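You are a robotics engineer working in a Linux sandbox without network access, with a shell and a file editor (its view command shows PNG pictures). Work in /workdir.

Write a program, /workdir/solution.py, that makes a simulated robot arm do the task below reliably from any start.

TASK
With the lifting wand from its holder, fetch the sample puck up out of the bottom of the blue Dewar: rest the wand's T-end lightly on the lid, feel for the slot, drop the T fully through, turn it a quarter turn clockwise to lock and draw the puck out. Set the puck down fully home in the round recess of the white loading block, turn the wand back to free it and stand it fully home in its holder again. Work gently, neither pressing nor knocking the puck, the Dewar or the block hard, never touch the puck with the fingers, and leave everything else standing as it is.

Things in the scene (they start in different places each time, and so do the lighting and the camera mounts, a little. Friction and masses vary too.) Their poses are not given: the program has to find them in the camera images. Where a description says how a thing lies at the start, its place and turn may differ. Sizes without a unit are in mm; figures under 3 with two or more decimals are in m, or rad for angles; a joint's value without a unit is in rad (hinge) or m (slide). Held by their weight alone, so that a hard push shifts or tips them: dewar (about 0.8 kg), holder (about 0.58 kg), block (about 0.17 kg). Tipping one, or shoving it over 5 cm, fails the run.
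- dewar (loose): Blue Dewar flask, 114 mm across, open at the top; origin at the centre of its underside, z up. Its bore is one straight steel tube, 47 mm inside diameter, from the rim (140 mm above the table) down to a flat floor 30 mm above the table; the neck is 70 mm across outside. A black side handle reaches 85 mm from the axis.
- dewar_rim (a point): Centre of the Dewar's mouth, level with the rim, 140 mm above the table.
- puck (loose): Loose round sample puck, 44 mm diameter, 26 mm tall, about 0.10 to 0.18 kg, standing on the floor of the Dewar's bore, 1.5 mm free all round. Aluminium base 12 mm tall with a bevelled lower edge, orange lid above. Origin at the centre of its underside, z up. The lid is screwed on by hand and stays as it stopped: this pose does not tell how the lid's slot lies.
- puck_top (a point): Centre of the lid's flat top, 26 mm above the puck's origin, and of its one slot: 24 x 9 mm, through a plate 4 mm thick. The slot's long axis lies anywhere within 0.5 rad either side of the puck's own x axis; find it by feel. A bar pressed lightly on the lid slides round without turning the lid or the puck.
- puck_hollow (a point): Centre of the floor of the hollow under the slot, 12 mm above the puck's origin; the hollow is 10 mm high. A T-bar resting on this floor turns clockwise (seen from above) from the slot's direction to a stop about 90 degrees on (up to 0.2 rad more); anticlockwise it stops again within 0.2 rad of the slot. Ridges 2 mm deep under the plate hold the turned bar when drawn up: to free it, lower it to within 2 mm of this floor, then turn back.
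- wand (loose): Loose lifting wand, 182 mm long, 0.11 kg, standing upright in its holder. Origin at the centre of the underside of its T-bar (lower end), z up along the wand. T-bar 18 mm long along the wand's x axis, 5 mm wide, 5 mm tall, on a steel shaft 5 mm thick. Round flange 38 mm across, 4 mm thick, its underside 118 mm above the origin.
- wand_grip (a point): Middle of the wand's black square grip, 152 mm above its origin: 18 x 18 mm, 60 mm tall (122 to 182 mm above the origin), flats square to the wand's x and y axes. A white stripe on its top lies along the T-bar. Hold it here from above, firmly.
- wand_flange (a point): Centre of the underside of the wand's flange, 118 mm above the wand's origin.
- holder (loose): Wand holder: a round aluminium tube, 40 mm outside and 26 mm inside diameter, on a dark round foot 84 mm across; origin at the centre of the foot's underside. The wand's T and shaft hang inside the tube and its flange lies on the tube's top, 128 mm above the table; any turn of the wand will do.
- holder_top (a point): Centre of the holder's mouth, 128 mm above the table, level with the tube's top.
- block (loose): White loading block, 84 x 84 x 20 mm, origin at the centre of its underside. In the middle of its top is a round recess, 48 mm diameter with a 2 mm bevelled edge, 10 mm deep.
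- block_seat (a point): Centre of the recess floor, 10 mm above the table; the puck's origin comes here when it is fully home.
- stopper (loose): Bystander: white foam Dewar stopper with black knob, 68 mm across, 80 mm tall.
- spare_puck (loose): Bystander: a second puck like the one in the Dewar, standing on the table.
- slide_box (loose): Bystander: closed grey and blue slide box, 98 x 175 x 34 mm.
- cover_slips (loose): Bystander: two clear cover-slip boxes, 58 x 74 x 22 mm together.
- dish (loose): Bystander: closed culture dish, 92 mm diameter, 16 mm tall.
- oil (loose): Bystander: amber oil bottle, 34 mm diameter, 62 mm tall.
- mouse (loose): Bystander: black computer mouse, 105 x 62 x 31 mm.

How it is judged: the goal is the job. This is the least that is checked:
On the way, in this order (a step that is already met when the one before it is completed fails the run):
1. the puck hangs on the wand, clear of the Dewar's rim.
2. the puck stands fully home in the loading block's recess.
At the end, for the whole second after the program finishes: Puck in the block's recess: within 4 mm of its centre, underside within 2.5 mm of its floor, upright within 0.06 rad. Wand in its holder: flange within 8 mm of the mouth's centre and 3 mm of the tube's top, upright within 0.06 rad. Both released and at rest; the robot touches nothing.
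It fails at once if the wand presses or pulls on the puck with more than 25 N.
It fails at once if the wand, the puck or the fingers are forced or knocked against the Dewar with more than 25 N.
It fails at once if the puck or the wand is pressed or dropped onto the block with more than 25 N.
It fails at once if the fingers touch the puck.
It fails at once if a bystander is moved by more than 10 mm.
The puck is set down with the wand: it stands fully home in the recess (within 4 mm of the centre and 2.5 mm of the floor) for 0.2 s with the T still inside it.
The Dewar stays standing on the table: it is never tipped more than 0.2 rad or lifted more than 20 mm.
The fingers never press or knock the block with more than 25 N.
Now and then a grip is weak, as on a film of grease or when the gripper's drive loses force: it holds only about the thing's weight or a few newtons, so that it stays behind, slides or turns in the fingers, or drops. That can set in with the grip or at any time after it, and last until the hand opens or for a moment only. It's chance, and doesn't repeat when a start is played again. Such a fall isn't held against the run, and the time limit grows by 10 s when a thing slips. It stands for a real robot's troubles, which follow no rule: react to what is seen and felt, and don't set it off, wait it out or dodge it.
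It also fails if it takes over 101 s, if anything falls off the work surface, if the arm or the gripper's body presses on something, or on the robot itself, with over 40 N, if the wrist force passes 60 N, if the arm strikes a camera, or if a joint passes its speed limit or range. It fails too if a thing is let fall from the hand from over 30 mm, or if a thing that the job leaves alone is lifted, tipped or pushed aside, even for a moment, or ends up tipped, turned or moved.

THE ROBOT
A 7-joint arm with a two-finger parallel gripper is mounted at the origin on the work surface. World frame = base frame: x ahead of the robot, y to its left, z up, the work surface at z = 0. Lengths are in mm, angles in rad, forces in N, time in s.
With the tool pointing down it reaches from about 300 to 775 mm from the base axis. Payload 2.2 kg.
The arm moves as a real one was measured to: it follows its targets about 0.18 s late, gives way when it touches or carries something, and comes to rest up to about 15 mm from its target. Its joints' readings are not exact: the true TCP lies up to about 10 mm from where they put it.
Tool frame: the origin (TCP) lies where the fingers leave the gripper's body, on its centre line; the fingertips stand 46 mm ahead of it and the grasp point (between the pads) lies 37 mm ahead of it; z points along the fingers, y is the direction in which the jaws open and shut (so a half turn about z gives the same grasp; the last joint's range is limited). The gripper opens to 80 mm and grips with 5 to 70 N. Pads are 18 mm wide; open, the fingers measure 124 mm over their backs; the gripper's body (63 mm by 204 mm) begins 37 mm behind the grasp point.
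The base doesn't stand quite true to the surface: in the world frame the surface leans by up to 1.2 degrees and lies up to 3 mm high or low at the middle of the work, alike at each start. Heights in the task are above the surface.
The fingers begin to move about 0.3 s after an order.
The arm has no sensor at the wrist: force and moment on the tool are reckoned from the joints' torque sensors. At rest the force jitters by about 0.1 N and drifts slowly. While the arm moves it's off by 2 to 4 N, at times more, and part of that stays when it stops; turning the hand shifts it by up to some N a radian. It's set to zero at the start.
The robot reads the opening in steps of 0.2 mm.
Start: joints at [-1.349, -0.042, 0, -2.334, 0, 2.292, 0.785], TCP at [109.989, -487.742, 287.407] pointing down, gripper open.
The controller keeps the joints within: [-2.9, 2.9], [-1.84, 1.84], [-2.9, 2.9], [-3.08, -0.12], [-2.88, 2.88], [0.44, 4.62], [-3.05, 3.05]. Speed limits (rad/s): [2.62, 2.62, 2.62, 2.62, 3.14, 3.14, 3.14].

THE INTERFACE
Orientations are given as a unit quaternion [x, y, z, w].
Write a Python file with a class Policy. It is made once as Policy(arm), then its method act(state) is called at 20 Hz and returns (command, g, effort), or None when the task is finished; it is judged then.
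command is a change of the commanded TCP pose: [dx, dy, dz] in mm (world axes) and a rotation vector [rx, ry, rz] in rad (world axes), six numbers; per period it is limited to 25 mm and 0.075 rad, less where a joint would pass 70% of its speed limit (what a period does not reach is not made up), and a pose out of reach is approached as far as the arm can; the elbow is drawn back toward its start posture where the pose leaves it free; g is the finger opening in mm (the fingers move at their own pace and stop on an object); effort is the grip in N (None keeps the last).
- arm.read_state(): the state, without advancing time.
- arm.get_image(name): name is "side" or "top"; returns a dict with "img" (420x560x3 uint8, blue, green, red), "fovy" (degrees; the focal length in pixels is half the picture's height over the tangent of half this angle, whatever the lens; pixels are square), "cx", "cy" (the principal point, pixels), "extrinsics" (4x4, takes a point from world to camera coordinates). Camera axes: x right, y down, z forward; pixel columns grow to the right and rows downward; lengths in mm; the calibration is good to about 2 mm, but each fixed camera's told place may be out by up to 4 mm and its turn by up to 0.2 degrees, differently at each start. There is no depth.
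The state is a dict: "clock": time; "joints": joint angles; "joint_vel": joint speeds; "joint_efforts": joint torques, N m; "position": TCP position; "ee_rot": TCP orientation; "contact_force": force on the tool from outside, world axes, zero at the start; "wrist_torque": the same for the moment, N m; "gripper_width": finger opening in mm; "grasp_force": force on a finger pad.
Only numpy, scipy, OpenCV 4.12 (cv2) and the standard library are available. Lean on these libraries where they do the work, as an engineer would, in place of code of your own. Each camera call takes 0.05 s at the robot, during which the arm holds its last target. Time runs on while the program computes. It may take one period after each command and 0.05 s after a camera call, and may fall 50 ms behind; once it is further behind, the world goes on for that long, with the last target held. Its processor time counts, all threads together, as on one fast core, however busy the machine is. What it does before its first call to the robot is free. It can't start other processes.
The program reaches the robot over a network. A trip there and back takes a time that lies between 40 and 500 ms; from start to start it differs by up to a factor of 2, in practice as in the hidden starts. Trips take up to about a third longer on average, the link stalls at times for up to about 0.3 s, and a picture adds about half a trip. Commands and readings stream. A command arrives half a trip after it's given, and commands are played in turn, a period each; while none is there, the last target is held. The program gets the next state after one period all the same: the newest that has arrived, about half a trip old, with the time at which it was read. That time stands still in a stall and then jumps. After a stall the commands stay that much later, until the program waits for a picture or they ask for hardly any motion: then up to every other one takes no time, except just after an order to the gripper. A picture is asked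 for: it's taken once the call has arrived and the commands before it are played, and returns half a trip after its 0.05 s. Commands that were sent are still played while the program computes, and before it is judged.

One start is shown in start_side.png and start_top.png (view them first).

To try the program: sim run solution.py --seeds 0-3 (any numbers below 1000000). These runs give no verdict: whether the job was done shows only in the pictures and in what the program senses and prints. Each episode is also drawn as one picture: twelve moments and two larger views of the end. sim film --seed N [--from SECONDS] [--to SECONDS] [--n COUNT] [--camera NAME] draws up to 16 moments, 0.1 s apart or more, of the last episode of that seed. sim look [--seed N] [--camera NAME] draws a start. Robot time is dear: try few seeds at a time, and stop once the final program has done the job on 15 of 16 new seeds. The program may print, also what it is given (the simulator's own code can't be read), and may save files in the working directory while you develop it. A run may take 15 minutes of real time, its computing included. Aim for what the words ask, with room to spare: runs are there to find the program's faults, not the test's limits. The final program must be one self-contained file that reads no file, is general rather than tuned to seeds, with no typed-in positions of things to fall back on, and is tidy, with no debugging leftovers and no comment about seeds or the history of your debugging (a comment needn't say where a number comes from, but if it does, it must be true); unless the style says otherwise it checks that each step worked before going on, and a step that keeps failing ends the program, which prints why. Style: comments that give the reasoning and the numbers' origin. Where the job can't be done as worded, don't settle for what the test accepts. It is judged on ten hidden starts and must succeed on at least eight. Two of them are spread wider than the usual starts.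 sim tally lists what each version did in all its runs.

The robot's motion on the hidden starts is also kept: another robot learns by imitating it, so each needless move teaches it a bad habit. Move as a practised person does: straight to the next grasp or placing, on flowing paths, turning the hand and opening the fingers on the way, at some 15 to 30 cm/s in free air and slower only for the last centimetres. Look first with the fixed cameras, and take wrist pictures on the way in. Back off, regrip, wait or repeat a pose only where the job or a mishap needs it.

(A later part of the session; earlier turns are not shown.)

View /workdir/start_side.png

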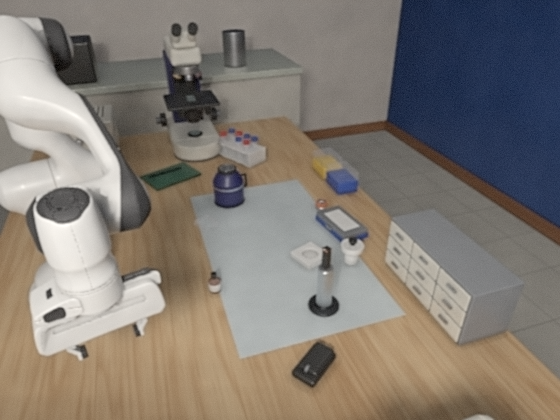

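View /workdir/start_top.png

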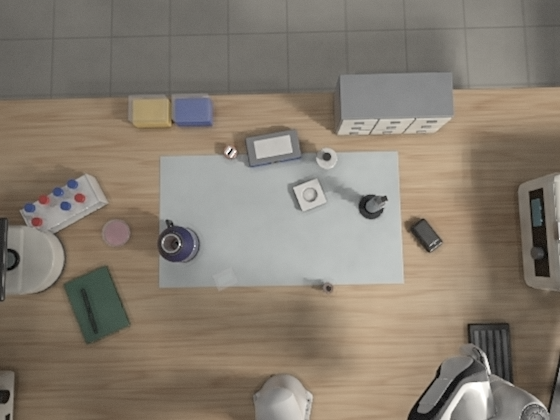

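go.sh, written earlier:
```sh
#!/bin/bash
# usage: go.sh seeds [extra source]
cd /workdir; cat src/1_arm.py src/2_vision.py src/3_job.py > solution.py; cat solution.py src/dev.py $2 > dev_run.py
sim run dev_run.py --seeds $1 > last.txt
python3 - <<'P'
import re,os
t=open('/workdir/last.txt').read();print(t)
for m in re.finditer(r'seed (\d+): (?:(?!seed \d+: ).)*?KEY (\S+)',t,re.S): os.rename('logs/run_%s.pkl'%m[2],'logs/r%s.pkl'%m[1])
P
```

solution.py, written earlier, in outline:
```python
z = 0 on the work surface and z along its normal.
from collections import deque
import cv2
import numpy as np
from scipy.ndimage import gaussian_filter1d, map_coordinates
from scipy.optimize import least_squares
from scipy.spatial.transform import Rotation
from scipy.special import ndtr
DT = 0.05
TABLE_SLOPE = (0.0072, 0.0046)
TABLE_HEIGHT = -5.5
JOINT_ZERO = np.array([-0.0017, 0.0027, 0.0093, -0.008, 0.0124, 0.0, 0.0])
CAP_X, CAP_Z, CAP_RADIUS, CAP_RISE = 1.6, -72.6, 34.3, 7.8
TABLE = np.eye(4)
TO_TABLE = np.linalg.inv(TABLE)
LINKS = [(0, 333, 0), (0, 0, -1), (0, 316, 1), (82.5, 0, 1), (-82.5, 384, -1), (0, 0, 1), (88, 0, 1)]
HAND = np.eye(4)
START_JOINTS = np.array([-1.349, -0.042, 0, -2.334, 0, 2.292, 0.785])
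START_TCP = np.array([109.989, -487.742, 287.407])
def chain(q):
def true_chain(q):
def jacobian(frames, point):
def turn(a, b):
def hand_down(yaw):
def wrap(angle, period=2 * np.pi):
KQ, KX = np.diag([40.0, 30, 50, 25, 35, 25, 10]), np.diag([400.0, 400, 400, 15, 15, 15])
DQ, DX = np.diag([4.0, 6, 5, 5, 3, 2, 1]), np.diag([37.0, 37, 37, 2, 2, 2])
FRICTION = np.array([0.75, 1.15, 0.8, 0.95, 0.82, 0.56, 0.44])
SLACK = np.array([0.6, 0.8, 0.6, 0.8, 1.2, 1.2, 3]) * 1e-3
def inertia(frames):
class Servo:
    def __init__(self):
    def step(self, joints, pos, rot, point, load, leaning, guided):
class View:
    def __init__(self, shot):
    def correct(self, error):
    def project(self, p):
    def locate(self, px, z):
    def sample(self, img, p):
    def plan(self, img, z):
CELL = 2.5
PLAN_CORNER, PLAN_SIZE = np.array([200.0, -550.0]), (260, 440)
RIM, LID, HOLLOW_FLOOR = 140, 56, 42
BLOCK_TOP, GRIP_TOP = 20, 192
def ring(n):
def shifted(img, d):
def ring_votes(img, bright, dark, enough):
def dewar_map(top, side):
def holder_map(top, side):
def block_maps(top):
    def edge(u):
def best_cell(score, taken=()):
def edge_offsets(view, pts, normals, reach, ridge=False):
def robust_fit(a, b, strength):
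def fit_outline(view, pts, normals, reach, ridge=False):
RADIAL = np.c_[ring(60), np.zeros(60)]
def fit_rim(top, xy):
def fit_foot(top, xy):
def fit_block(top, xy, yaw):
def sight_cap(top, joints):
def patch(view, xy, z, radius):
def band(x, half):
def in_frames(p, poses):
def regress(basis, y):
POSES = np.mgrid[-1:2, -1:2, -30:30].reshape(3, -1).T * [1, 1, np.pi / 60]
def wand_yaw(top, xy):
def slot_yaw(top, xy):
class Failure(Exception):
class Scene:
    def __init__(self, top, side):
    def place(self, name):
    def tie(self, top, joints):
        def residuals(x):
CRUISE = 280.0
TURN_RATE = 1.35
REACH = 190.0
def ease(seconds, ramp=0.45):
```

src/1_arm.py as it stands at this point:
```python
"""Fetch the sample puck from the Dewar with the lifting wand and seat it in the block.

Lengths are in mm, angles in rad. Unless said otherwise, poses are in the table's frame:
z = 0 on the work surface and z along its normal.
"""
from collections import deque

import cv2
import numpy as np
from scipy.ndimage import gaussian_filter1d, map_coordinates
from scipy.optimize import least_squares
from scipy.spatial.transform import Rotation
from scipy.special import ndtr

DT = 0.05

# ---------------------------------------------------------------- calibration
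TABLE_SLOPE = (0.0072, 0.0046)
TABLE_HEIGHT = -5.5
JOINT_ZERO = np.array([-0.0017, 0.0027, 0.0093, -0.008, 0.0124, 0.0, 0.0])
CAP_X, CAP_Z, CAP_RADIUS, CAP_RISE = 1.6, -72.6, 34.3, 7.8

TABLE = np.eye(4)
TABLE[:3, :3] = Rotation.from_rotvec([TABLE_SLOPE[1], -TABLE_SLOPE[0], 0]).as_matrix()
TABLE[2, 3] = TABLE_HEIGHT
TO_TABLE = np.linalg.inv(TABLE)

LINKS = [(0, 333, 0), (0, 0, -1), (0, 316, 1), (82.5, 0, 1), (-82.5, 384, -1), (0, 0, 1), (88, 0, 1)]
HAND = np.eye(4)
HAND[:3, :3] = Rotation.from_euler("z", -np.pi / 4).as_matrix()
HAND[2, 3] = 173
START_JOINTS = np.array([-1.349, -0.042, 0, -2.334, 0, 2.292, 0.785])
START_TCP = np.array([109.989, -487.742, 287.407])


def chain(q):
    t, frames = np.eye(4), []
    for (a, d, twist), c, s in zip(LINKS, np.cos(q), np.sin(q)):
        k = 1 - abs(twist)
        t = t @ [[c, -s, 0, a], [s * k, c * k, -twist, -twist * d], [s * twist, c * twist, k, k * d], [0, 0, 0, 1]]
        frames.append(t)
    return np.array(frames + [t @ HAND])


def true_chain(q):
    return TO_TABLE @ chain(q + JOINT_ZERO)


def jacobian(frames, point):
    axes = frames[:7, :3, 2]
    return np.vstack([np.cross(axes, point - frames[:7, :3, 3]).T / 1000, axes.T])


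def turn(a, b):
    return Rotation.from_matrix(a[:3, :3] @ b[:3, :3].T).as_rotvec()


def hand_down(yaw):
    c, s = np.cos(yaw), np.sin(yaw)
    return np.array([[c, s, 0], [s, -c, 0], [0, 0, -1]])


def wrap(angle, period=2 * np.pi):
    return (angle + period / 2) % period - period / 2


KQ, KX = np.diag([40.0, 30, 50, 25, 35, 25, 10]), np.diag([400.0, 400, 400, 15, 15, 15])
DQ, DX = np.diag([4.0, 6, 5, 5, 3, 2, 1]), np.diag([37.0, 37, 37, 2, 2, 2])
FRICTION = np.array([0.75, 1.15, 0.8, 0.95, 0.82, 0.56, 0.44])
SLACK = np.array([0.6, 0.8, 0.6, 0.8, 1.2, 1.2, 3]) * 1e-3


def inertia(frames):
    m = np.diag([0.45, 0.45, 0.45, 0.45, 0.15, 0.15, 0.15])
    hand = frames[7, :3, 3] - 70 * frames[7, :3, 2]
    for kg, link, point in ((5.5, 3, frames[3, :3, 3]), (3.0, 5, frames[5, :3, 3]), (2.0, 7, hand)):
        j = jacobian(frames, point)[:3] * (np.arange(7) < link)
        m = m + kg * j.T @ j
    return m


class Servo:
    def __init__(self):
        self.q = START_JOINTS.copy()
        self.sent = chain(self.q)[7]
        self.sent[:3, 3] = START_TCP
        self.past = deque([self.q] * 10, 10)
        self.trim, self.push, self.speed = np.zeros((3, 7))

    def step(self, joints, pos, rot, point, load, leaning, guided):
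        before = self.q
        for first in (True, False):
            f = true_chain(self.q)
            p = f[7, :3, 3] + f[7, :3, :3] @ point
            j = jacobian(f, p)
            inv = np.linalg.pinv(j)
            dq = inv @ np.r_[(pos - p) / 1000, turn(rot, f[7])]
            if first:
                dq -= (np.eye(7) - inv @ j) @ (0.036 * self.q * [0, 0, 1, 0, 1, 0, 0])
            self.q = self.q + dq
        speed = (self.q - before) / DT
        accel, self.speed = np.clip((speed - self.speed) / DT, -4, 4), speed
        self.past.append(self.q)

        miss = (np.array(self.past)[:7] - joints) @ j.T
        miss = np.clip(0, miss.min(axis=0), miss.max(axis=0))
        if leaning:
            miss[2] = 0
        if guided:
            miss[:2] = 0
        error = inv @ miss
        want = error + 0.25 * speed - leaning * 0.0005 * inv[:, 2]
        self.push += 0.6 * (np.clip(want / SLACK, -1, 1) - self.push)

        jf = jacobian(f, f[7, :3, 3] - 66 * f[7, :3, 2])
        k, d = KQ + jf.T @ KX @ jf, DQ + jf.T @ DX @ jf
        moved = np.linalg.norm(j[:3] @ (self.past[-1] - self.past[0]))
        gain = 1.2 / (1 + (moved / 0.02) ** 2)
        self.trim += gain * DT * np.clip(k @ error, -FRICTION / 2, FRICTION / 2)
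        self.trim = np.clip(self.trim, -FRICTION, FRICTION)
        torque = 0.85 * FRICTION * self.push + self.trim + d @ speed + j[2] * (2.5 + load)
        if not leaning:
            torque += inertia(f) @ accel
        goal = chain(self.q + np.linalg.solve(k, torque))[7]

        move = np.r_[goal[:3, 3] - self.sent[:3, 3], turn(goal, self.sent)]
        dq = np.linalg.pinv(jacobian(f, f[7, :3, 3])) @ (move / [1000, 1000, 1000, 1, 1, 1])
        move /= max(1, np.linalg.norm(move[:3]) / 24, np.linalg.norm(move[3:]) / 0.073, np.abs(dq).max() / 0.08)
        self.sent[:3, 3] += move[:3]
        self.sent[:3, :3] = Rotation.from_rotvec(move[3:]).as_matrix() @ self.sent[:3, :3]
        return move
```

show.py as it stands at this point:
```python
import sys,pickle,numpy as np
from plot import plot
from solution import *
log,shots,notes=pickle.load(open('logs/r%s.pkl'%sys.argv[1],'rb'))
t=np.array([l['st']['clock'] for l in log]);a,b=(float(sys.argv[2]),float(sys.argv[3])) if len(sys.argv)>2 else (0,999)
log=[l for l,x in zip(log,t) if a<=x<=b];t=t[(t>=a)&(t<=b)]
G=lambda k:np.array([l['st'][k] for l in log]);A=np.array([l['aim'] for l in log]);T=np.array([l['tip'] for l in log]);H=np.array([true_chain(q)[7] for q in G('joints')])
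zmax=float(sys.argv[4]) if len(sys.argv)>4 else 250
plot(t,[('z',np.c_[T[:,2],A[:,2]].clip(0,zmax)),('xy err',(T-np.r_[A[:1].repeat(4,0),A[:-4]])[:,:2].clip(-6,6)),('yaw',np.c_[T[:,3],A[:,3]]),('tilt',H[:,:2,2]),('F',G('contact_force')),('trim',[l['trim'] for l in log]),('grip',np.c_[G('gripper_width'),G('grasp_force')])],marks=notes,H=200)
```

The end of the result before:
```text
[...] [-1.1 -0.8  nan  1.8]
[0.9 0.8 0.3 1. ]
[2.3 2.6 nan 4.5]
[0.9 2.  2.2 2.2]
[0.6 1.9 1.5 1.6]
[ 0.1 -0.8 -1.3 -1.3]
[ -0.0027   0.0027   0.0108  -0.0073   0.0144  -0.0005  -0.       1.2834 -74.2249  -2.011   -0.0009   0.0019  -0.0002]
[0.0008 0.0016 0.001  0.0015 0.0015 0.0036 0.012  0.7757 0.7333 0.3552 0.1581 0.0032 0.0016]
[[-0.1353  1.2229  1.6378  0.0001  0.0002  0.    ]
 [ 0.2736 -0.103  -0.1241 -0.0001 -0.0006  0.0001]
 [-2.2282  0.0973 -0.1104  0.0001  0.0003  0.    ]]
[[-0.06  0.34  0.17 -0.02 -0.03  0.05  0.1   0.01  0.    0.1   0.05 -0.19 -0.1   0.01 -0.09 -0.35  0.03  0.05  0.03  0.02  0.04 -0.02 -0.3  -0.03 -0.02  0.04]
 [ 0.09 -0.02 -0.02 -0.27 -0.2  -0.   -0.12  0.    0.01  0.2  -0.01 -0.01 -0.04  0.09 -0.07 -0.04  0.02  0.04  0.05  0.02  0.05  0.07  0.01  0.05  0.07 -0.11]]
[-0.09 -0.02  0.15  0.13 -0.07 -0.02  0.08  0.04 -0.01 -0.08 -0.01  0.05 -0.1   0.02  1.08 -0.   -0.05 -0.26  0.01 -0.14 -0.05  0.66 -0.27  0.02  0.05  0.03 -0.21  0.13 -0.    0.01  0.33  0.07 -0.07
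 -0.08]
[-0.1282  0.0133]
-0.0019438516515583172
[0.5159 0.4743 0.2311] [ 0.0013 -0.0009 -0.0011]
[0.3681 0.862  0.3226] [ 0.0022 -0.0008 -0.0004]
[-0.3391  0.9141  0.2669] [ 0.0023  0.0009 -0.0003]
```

```bash
cd /workdir; sed -i 's/^JOINT_ZERO = .*/JOINT_ZERO = np.array([-0.0027, 0.0027, 0.0108, -0.0073, 0.0144, -0.0005, 0.0])/; s/= 1.6, -72.6, 34.3/= 1.3, -74.2, 34.3/' src/1_arm.py; sed -i "s/EXTRA = ()/EXTRA = ('in bore','over block','free')/" src/dev.py; ./go.sh 2-3; python3 show.py 2 5 40 120
```

View /workdir/p.png

```text
seed 2: ran (34.65 s, 0.22 s of it while the program computed)
  peaks (forces smoothed over 0.04 s; joint_speed as a share of its limit): {'wrist_N': 6.09, 'joint_speed': 0.47}
  printed:
      0.4 to wand      tip-aim [-0.38  1.66 -1.17 -0.  ] z 98.8 w 80.6 gf 0
      4.9 down         tip-aim [ 0.25  0.45 -0.68  0.01] z 39.3 w 49.9 gf 0
      5.7 close        tip-aim [0.43 0.13 1.98 0.01] z 12.0 w 34.1 gf 0
      6.4 gripped      tip-aim [ 0.47  0.71 -0.34 -0.01] z 9.7 w 17.6 gf 60
      9.9 in bore      tip-aim [-0.56  0.3  -1.91 -0.  ] z 104.1 w 17.6 gf 60
     11.8 on lid       tip-aim [ 0.51  0.35  5.02 -0.  ] z 55.3 w 17.6 gf 60
     12.8 dropped      tip-aim [-0.74  0.86  4.43  0.12] z 52.4 w 17.6 gf 60
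     13.8 floor        tip-aim [0.78 0.47 4.98 0.  ] z 41.7 w 17.6 gf 60
     15.6 locked       tip-aim [ 0.52 -0.62  3.    0.01] z 41.7 w 17.6 gf 60
     19.0 over block   tip-aim [-1.62 -0.31 -0.34  0.  ] z 74.7 w 17.6 gf 60
     22.2 seated       tip-aim [0.5  0.04 5.   0.  ] z 21.8 w 17.6 gf 60
     23.8 unlocked     tip-aim [ 1.03  0.24  3.   -0.04] z 21.9 w 17.6 gf 60
     24.8 free         tip-aim [-1.73  0.12 -3.06  0.  ] z 40.8 w 17.6 gf 60
     28.7 over holder  tip-aim [-0.89 -0.42 -1.15  0.  ] z 143.8 w 17.6 gf 60
     31.1 home         tip-aim [ 1.94  0.06  4.98 -0.01] z 9.5 w 17.6 gf 60
    scene [array([514.3, -93.8]), array([476.1, 306.3]), array([ 502.2, -257.1])] [0.86 0.94 0.55 1.   0.8  0.98] -0.47123889803846897 0.0 [ 5.8090e-01  2.1510e+00 -2.7908e+00  1.9000e-03 -3.0000e-04 -0.0000e+00]
    KEY 1335.873
seed 3: ran (32.92 s, 0.25 s of it while the program computed)
  peaks (forces smoothed over 0.04 s; joint_speed as a share of its limit): {'wrist_N': 4.48, 'joint_speed': 0.46}
  printed:
      0.3 to wand      tip-aim [-0.41  1.68 -1.19 -0.  ] z 98.8 w 80.6 gf 0
      4.0 down         tip-aim [-0.25  1.45 -1.98 -0.  ] z 38.0 w 49.9 gf 0
      4.8 close        tip-aim [-0.67  0.66  1.07 -0.  ] z 11.1 w 34.1 gf 0
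      5.5 gripped      tip-aim [ 0.18  0.34  0.13 -0.  ] z 10.1 w 17.6 gf 60
      9.3 in bore      tip-aim [ 0.92  0.68 -1.12  0.01] z 104.9 w 17.6 gf 60
     11.2 on lid       tip-aim [ 0.86  0.14  4.96 -0.  ] z 55.1 w 17.6 gf 60
     12.3 dropped      tip-aim [-1.64 -0.45  4.57  0.1 ] z 52.7 w 17.6 gf 60
     13.3 floor        tip-aim [ 0.63  1.15  4.99 -0.  ] z 41.4 w 17.6 gf 60
     15.0 locked       tip-aim [-0.22 -0.15  3.01  0.01] z 41.4 w 17.6 gf 60
     18.5 over block   tip-aim [-0.81 -1.1  -0.05  0.  ] z 75.0 w 17.6 gf 60
     21.4 seated       tip-aim [ 0.87  0.4   4.99 -0.  ] z 21.4 w 17.6 gf 60
     22.9 unlocked     tip-aim [ 0.82  0.11  3.01 -0.01] z 21.4 w 17.6 gf 60
     23.9 free         tip-aim [-1.56  0.14 -1.38  0.  ] z 42.0 w 17.6 gf 60
     27.7 over holder  tip-aim [-1.06  1.49 -0.33 -0.  ] z 144.7 w 17.6 gf 60
     29.7 home         tip-aim [ 1.48 -0.28  5.    0.01] z 9.9 w 17.6 gf 60
    scene [array([552.2, 275.1]), array([ 682.5, -224.1]), array([448.8,  57.6])] [0.92 0.95 0.72 1.   0.83 0.77] 0.2617993877991494 0.20943951023931953 [-6.555e-01 -3.000e-03 -8.185e-01 -2.000e-04  5.000e-04  9.000e-04]
    KEY 1351.306
seed 2 drawn, picture: /workdir/pics/film_31_2.png
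seed 3 drawn, picture: /workdir/pics/film_31_3.png
2 run
```

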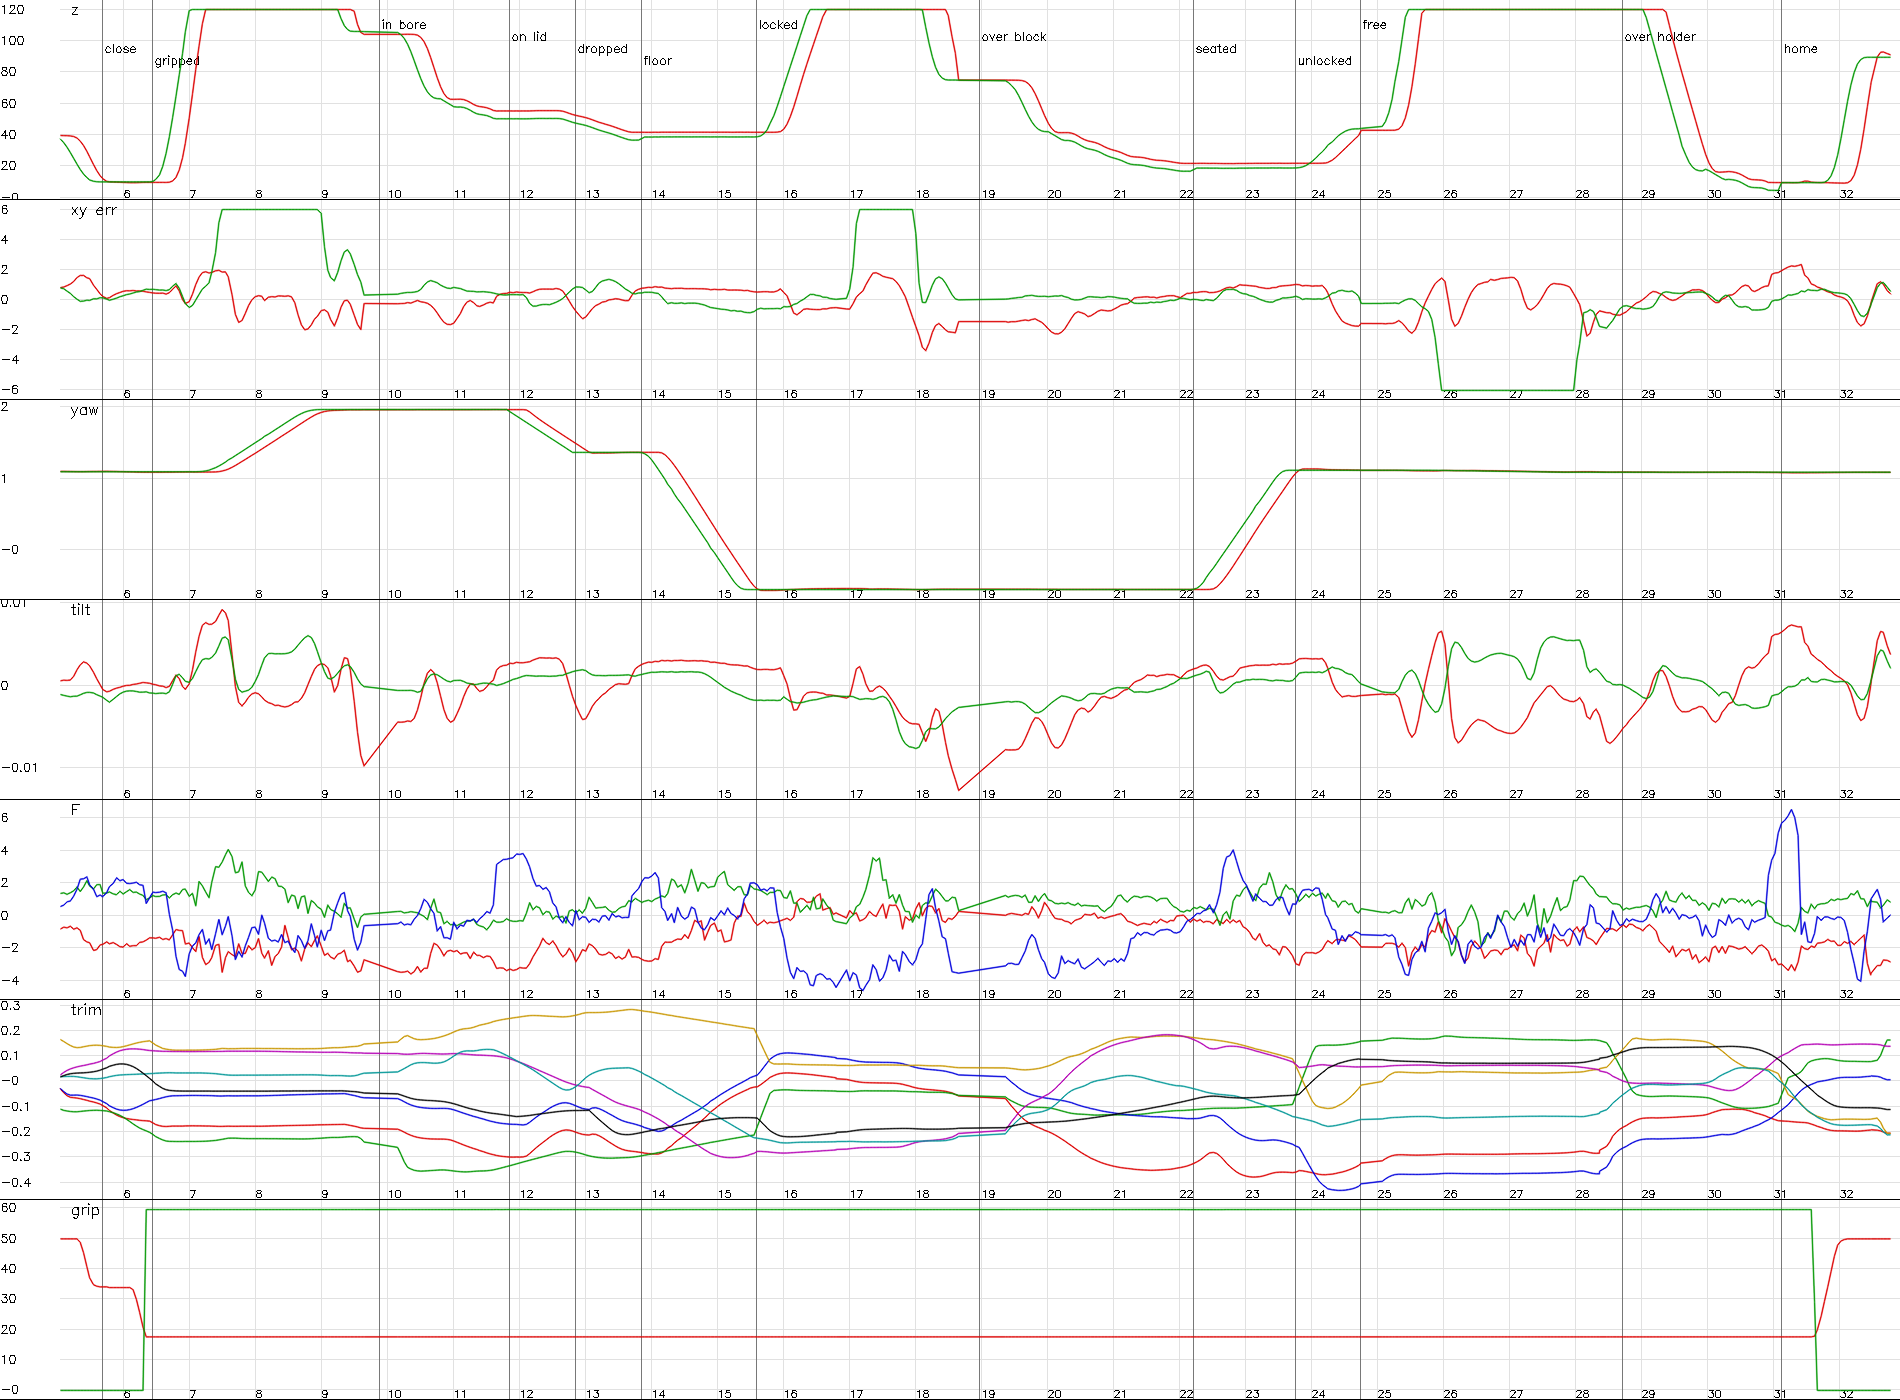

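View /workdir/pics/film_31_2.png

```bash
cd /workdir; ./go.sh 4-11 | grep -v -E "to wand|close|over holder|KEY|drawn"
cat > ends.py <<'E'
from solution import *
import pickle,sys
rows=[]
for s in sys.argv[1:]:
    log,shots,notes=pickle.load(open('logs/r%s.pkl'%s,'rb'));sc=Scene(View(shots[0][1]),View(shots[1][1]));top,side=View(shots[-2][1]),View(shots[-1][1]);t=[]
    def tile(v,p,k,w=160):
        u=v.project(p);return cv2.warpAffine(v.bgr,np.array([[k,0,w/2-k*u[0]],[0,k,80-k*u[1]]]),(w,160),flags=cv2.INTER_CUBIC).clip(0,255).astype(np.uint8)
    t=[tile(top,np.r_[sc.place('block'),20],5),tile(side,np.r_[sc.place('block'),20],4),tile(side,np.r_[sc.place('holder'),105],1.8,100),tile(top,np.r_[sc.place('dewar'),100],3,80)]
    im=np.hstack(t);cv2.putText(im,s,(2,14),0,.5,(0,0,255),2);rows.append(im)
while len(rows)%4: rows.append(rows[0]*0)
cv2.imwrite('a.png',np.vstack([np.hstack(rows[i:i+4]) for i in range(0,len(rows),4)]))
E
python3 ends.py 2 3 4 5 6 7 8 9 10 11
```

View /workdir/a.png

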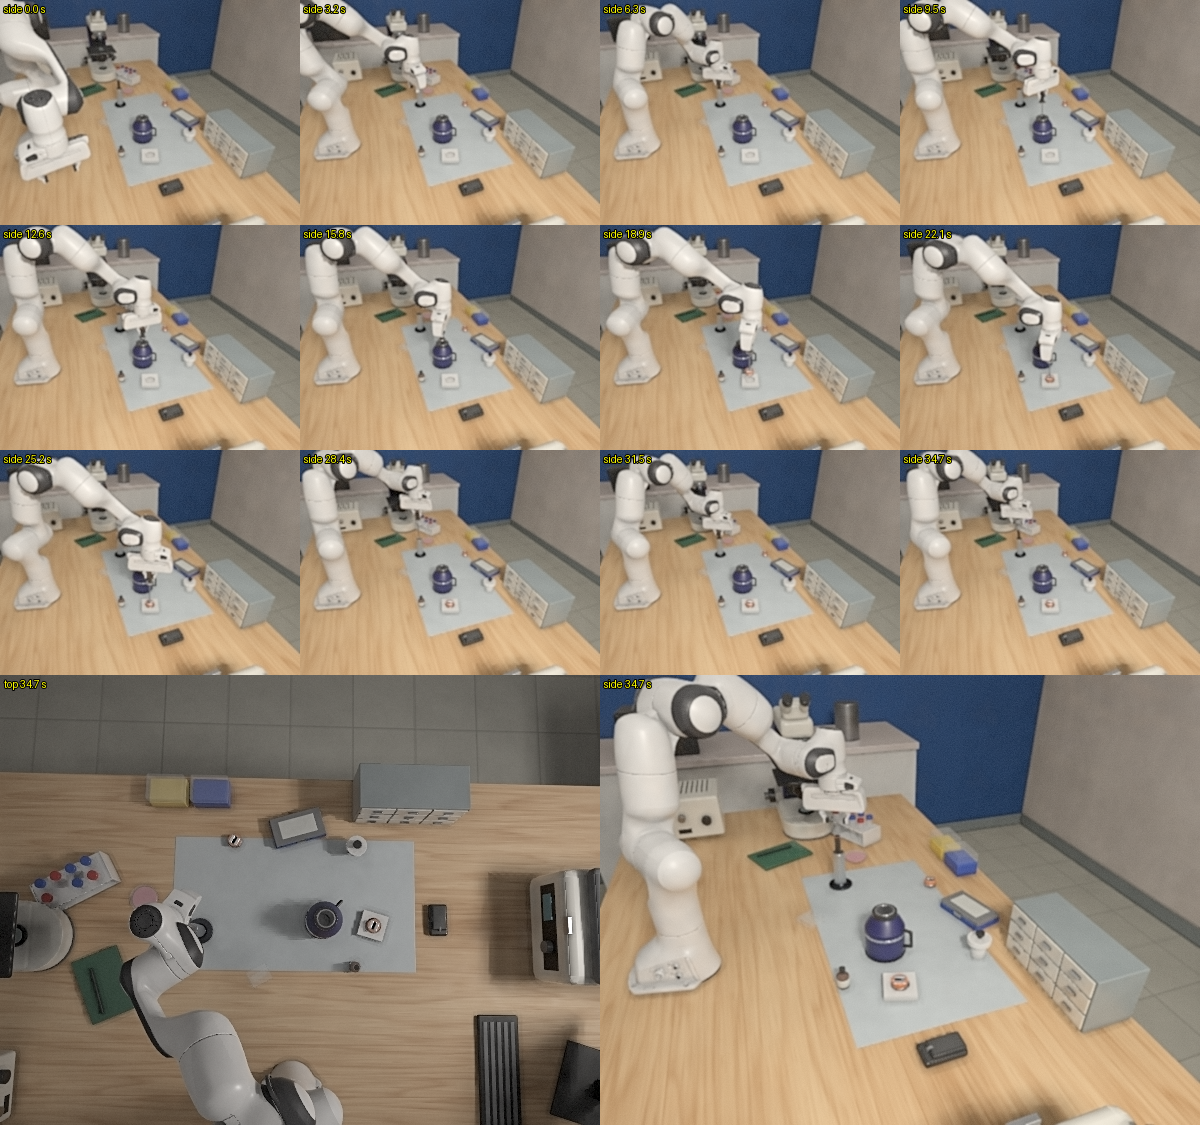

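```text
seed 4: ran (40.23 s, 0.32 s of it while the program computed)
  peaks (forces smoothed over 0.04 s; joint_speed as a share of its limit): {'wrist_N': 37.32, 'joint_speed': 0.67}
  printed:
      5.1 down         tip-aim [-0.62 -0.83 -0.65  0.  ] z 39.4 w 49.9 gf 0
      6.6 gripped      tip-aim [-0.19 -0.08 -0.21 -0.  ] z 9.8 w 17.6 gf 60
     10.0 in bore      tip-aim [ 1.51 -0.12 -0.91 -0.  ] z 105.1 w 17.6 gf 60
     12.8 on lid       tip-aim [ 0.63  0.36  4.96 -0.  ] z 42.0 w 17.6 gf 60
     17.8 dropped      tip-aim [-0.46 -0.21  4.97  0.11] z 41.8 w 17.6 gf 60
     18.4 floor        tip-aim [ 0.26 -1.33  4.96 -0.01] z 41.9 w 17.6 gf 60
     20.5 locked       tip-aim [-52.13  78.78   2.98   1.61] z 38.3 w 19.0 gf 66
     24.9 over block   tip-aim [-66.49 100.45 -34.27   1.61] z 40.7 w 17.6 gf 60
     26.4 seated       tip-aim [-47.54 100.01   4.95   1.63] z 39.3 w 17.6 gf 60
     28.4 unlocked     tip-aim [-52.38 141.63   3.04   1.59] z 39.0 w 17.9 gf 64
     29.4 free         tip-aim [-55.93 141.34 -21.51   1.59] z 39.4 w 17.9 gf 61
     36.7 home         tip-aim [-70.29 143.73   5.01   1.63] z -9.2 w 17.6 gf 60
    scene [array([717.5, -18.1]), array([507.1, 329.3]), array([ 693.5, -166.8])] [0.85 0.93 0.7  1.   0.83 1.  ] 0.20943951023931953 0.15707963267948966 [ 1.0180e+00 -1.5089e+00 -6.8856e+00 -1.1000e-03  0.0000e+00  1.1000e-03]
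seed 5: ran (31.62 s, 0.25 s of it while the program computed)
  peaks (forces smoothed over 0.04 s; joint_speed as a share of its limit): {'wrist_N': 4.27, 'joint_speed': 0.46}
  printed:
      4.3 down         tip-aim [ 0.06  0.75 -1.11  0.  ] z 38.9 w 49.9 gf 0
      5.8 gripped      tip-aim [ 0.46  0.39 -0.01 -0.  ] z 10.0 w 17.6 gf 60
      8.6 in bore      tip-aim [-0.24  0.09 -1.51 -0.  ] z 104.5 w 17.6 gf 60
     10.4 on lid       tip-aim [ 0.56  0.33  5.02 -0.  ] z 55.4 w 17.6 gf 60
     11.1 dropped      tip-aim [-0.63  0.85  4.21  0.11] z 52.7 w 17.6 gf 60
     12.0 floor        tip-aim [ 0.89 -0.74  4.98  0.  ] z 41.8 w 17.6 gf 60
     13.7 locked       tip-aim [-0.   -0.53  2.96  0.03] z 41.8 w 17.6 gf 60
     17.8 over block   tip-aim [-1.37 -0.44 -0.08  0.01] z 74.9 w 17.6 gf 60
     20.4 seated       tip-aim [ 1.49 -0.07  5.02  0.  ] z 21.7 w 17.6 gf 60
     22.0 unlocked     tip-aim [ 0.89  1.    2.99 -0.03] z 21.7 w 17.6 gf 60
     23.0 free         tip-aim [-1.4  -1.23 -1.91 -0.01] z 41.8 w 17.6 gf 60
     28.3 home         tip-aim [ 0.91 -0.27  4.98 -0.  ] z 9.9 w 17.6 gf 60
    scene [array([ 529.8, -239.2]), array([623.7,   1. ]), array([520.9, 162.5])] [0.85 1.   0.58 1.   0.93 0.93] -0.6806784082777885 -0.6806784082777885 [ 5.4560e-01 -7.7780e-01 -2.8296e+00 -6.0000e-04 -4.0000e-04  2.1000e-03]
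seed 6: ran (39.96 s, 0.3 s of it while the program computed)
  peaks (forces smoothed over 0.04 s; joint_speed as a share of its limit): {'wrist_N': 31.43, 'joint_speed': 0.62}
  printed:
      4.5 down         tip-aim [ 0.2   0.24 -1.39  0.01] z 38.6 w 49.9 gf 0
      6.3 gripped      tip-aim [-0.3   0.08  0.16 -0.  ] z 10.2 w 17.6 gf 60
      9.1 in bore      tip-aim [ 1.19  0.42 -1.57 -0.  ] z 104.4 w 17.6 gf 60
     11.2 on lid       tip-aim [ 0.9   0.32  4.97 -0.  ] z 55.8 w 17.6 gf 60
     16.2 dropped      tip-aim [-0.09 -0.15  4.97  0.22] z 55.9 w 17.6 gf 60
     16.7 floor        tip-aim [ 2.5   0.11  4.97 -0.02] z 55.6 w 17.6 gf 60
     18.9 locked       tip-aim [-19.75  60.51   3.07   1.49] z 56.0 w 17.9 gf 61
     24.2 over block   tip-aim [  0.62  76.65 -39.92   1.53] z 35.1 w 17.6 gf 60
     27.1 seated       tip-aim [ 0.5  80.32  4.97  1.52] z 0.2 w 17.6 gf 59
     29.1 unlocked     tip-aim [ -4.87 119.91   2.98   1.51] z 0.4 w 17.6 gf 59
     30.1 free         tip-aim [-10.31 120.5  -21.34   1.51] z 1.1 w 17.6 gf 59
     36.3 home         tip-aim [  5.37 100.91   4.95   1.52] z 0.7 w 17.6 gf 60
    scene [array([ 573.8, -204.6]), array([602.5,   5.1]), array([588.7, 389.5])] [0.92 1.   0.56 1.   0.93 0.75] -0.5759586531581287 -0.20943951023931953 [-4.9590e-01 -1.3422e+00  1.6240e-01 -1.5000e-03 -3.0000e-04 -4.0000e-03]
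seed 7: ran (34.8 s, 0.26 s of it while the program computed)
  peaks (forces smoothed over 0.04 s; joint_speed as a share of its limit): {'wrist_N': 4.78, 'joint_speed': 0.45}
  printed:
      4.8 down         tip-aim [-0.35 -0.27 -0.8   0.01] z 39.2 w 49.9 gf 0
      6.8 gripped      tip-aim [-0.09 -0.14 -0.07 -0.  ] z 9.9 w 17.6 gf 60
     10.5 in bore      tip-aim [ 1.35 -0.49 -1.02 -0.  ] z 105.0 w 17.6 gf 60
     13.5 on lid       tip-aim [-0.38  0.21  4.83  0.01] z 54.1 w 17.6 gf 60
     13.6 dropped      tip-aim [-0.13  0.04  3.85  0.1 ] z 51.8 w 17.6 gf 60
     14.6 floor        tip-aim [ 0.24  0.42  5.02 -0.01] z 44.5 w 17.6 gf 60
     16.5 locked       tip-aim [-0.73 -1.16  3.02  0.03] z 42.1 w 17.6 gf 60
     20.2 over block   tip-aim [-1.48  0.06 -1.87 -0.01] z 73.1 w 17.6 gf 60
     23.3 seated       tip-aim [ 0.45 -0.07  5.01 -0.  ] z 22.1 w 17.6 gf 60
     24.9 unlocked     tip-aim [ 1.02  0.03  2.98 -0.01] z 22.2 w 17.6 gf 60
     25.9 free         tip-aim [-0.17 -0.28 -2.   -0.  ] z 42.2 w 17.6 gf 60
     31.4 home         tip-aim [ 1.13 -0.45  4.95  0.  ] z 9.9 w 17.6 gf 60
    scene [array([ 610.3, -225.9]), array([503.6, 229.2]), array([615.9,  -8. ])] [0.86 0.99 0.61 1.   0.87 1.  ] -0.05235987755982988 0.15707963267948966 [-2.9730e-01 -1.4411e+00 -3.9015e+00 -1.3000e-03  8.0000e-04 -2.2000e-03]
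seed 8: ran (30.75 s, 0.28 s of it while the program computed)
  peaks (forces smoothed over 0.04 s; joint_speed as a share of its limit): {'wrist_N': 4.41, 'joint_speed': 0.46}
  printed:
      3.3 down         tip-aim [-0.31  0.97 -1.79  0.01] z 38.2 w 49.9 gf 0
      4.8 gripped      tip-aim [-0.07 -0.2   0.49 -0.  ] z 10.5 w 17.6 gf 60
      8.0 in bore      tip-aim [ 0.74  1.57 -0.95  0.  ] z 105.0 w 17.6 gf 60
      9.9 on lid       tip-aim [ 0.86  0.53  4.94 -0.  ] z 55.2 w 17.6 gf 60
     10.2 dropped      tip-aim [-0.46 -0.06  4.3   0.13] z 52.8 w 17.6 gf 60
     11.1 floor        tip-aim [ 1.6   0.78  4.99 -0.01] z 42.1 w 17.6 gf 60
     12.8 locked       tip-aim [-0.3  -0.75  3.01  0.03] z 42.1 w 17.6 gf 60
     16.2 over block   tip-aim [-2.93 -0.71 -1.16  0.01] z 73.8 w 17.6 gf 60
     18.5 seated       tip-aim [ 0.01 -0.37  4.81  0.  ] z 26.2 w 17.6 gf 60
     20.2 unlocked     tip-aim [ 1.12  1.26  2.99 -0.03] z 22.4 w 17.6 gf 60
     21.2 free         tip-aim [ 0.17 -0.79 -4.7  -0.01] z 39.7 w 17.6 gf 60
     27.1 home         tip-aim [-0.04  0.63  4.93 -0.  ] z 11.1 w 17.6 gf 60
    scene [array([439.1,  18. ]), array([ 449.4, -318. ]), array([582.4, 154. ])] [0.85 0.96 0.6  0.95 0.83 0.95] -0.5235987755982988 0.2617993877991494 [-0.4836  0.0211  0.1909  0.      0.0006  0.0007]
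seed 9: ran (38.43 s, 0.25 s of it while the program computed)
  peaks (forces smoothed over 0.04 s; joint_speed as a share of its limit): {'wrist_N': 16.42, 'joint_speed': 0.7}
  printed:
      5.1 down         tip-aim [-0.07  0.75 -1.48 -0.  ] z 38.5 w 49.9 gf 0
      6.6 gripped      tip-aim [ 0.61  0.6  -0.11 -0.  ] z 9.9 w 18.8 gf 57
     10.6 in bore      tip-aim [ 0.1   0.42 -1.52 -0.  ] z 104.5 w 18.8 gf 57
     12.3 on lid       tip-aim [1.11 0.92 5.   0.  ] z 55.7 w 18.8 gf 57
     17.3 dropped      tip-aim [-0.   -0.48  5.03  0.11] z 55.7 w 18.8 gf 57
     17.9 floor        tip-aim [ 0.24 -0.01  4.96 -0.  ] z 55.7 w 18.8 gf 57
     20.0 locked       tip-aim [-17.95 -11.39   2.98   0.49] z 55.6 w 18.8 gf 57
     24.0 over block   tip-aim [-28.76 -37.15 -16.5    0.5 ] z 58.5 w 18.5 gf 57
     26.0 seated       tip-aim [-20.5  -31.24   4.96   0.49] z 19.5 w 18.8 gf 58
     28.0 unlocked     tip-aim [  5.93 -31.03   3.03   0.48] z 19.8 w 18.5 gf 57
     29.0 free         tip-aim [  3.43 -30.45 -21.3    0.48] z 20.4 w 18.5 gf 57
     35.0 home         tip-aim [-23.57 -10.4    4.97   0.46] z 9.4 w 18.3 gf 58
    scene [array([ 549.3, -261.8]), array([588.5, 325.8]), array([ 648.9, -139.2])] [0.86 0.92 0.49 1.   0.83 1.  ] 1.413716694115407 0.5759586531581287 [ 2.0320e+00  2.7740e+00 -4.1754e+00  2.0000e-03 -9.0000e-04 -4.0000e-04]
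seed 10: ran (38.93 s, 0.26 s of it while the program computed)
  peaks (forces smoothed over 0.04 s; joint_speed as a share of its limit): {'wrist_N': 54.53, 'joint_speed': 0.7}
  printed:
      5.1 down         tip-aim [-0.01  0.11 -0.93 -0.  ] z 39.1 w 49.9 gf 0
      6.6 gripped      tip-aim [ 0.76  0.47 -0.03 -0.  ] z 10.0 w 17.9 gf 59
     10.9 in bore      tip-aim [ 0.16  0.68 -1.69 -0.  ] z 104.3 w 17.9 gf 59
     12.6 on lid       tip-aim [0.59 1.21 4.98 0.01] z 55.7 w 17.9 gf 59
     17.6 dropped      tip-aim [0.01 0.04 4.99 0.16] z 55.9 w 17.9 gf 59
     18.2 floor        tip-aim [ 0.05  0.08  5.01 -0.01] z 55.9 w 17.9 gf 59
     20.3 locked       tip-aim [-4.72  1.3   2.92  0.32] z 42.7 w 17.9 gf 59
     24.4 over block   tip-aim [-21.14 -28.84  -8.57   0.35] z 66.4 w 17.9 gf 59
     26.0 seated       tip-aim [-10.52 -18.25   4.99   0.34] z 31.4 w 17.9 gf 60
     28.0 unlocked     tip-aim [ 9.5  -1.82  2.95  0.34] z 26.6 w 17.9 gf 59
     29.0 free         tip-aim [  3.64 -10.11 -14.92   0.33] z 33.8 w 17.9 gf 59
     35.5 home         tip-aim [-3.47 -0.83  4.97  0.3 ] z 7.1 w 17.6 gf 60
    scene [array([ 581.2, -282.7]), array([525.4, 356.1]), array([576.4, -32.1])] [0.82 0.94 0.56 1.   0.8  0.98] -0.7330382858376183 -0.7330382858376183 [ 1.3456e+00 -1.5030e-01 -3.9851e+00  0.0000e+00  1.3000e-03  2.1000e-03]
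seed 11: ran (34.3 s, 0.26 s of it while the program computed)
  peaks (forces smoothed over 0.04 s; joint_speed as a share of its limit): {'wrist_N': 4.4, 'joint_speed': 0.46}
  printed:
      3.6 down         tip-aim [ 0.48  0.62 -1.33 -0.  ] z 38.7 w 49.9 gf 0
      5.7 gripped      tip-aim [-0.25  0.15 -0.18 -0.  ] z 9.8 w 17.6 gf 60
      8.6 in bore      tip-aim [ 0.94  0.8  -0.39  0.  ] z 105.6 w 17.6 gf 60
     10.9 on lid       tip-aim [ 1.16 -0.34  5.08  0.  ] z 54.9 w 17.6 gf 60
     11.7 dropped      tip-aim [0.08 0.22 4.55 0.12] z 52.6 w 17.6 gf 60
     12.9 floor        tip-aim [ 0.79  0.14  5.01 -0.  ] z 41.3 w 17.6 gf 60
     14.7 locked       tip-aim [0.65 0.08 3.02 0.02] z 41.2 w 17.6 gf 60
     18.4 over block   tip-aim [-2.32 -0.29  0.29  0.01] z 75.3 w 17.6 gf 60
     21.5 seated       tip-aim [1.23 0.6  4.99 0.  ] z 21.2 w 17.6 gf 60
     23.1 unlocked     tip-aim [ 1.33  0.36  3.02 -0.02] z 21.2 w 17.6 gf 60
     24.1 free         tip-aim [-1.56 -2.04 -2.12 -0.  ] z 41.0 w 17.6 gf 60
     30.9 home         tip-aim [ 1.04 -0.33  4.95  0.  ] z 9.6 w 17.6 gf 60
    scene [array([ 444.8, -115.1]), array([ 586.9, -346.6]), array([424.7, 189.9])] [0.84 0.99 0.74 1.   0.8  0.75] -0.7853981633974483 -0.6806784082777885 [-3.4320e-01 -2.5731e+00 -5.3230e-01 -2.1000e-03 -2.0000e-04 -3.0000e-04]
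8 run
```

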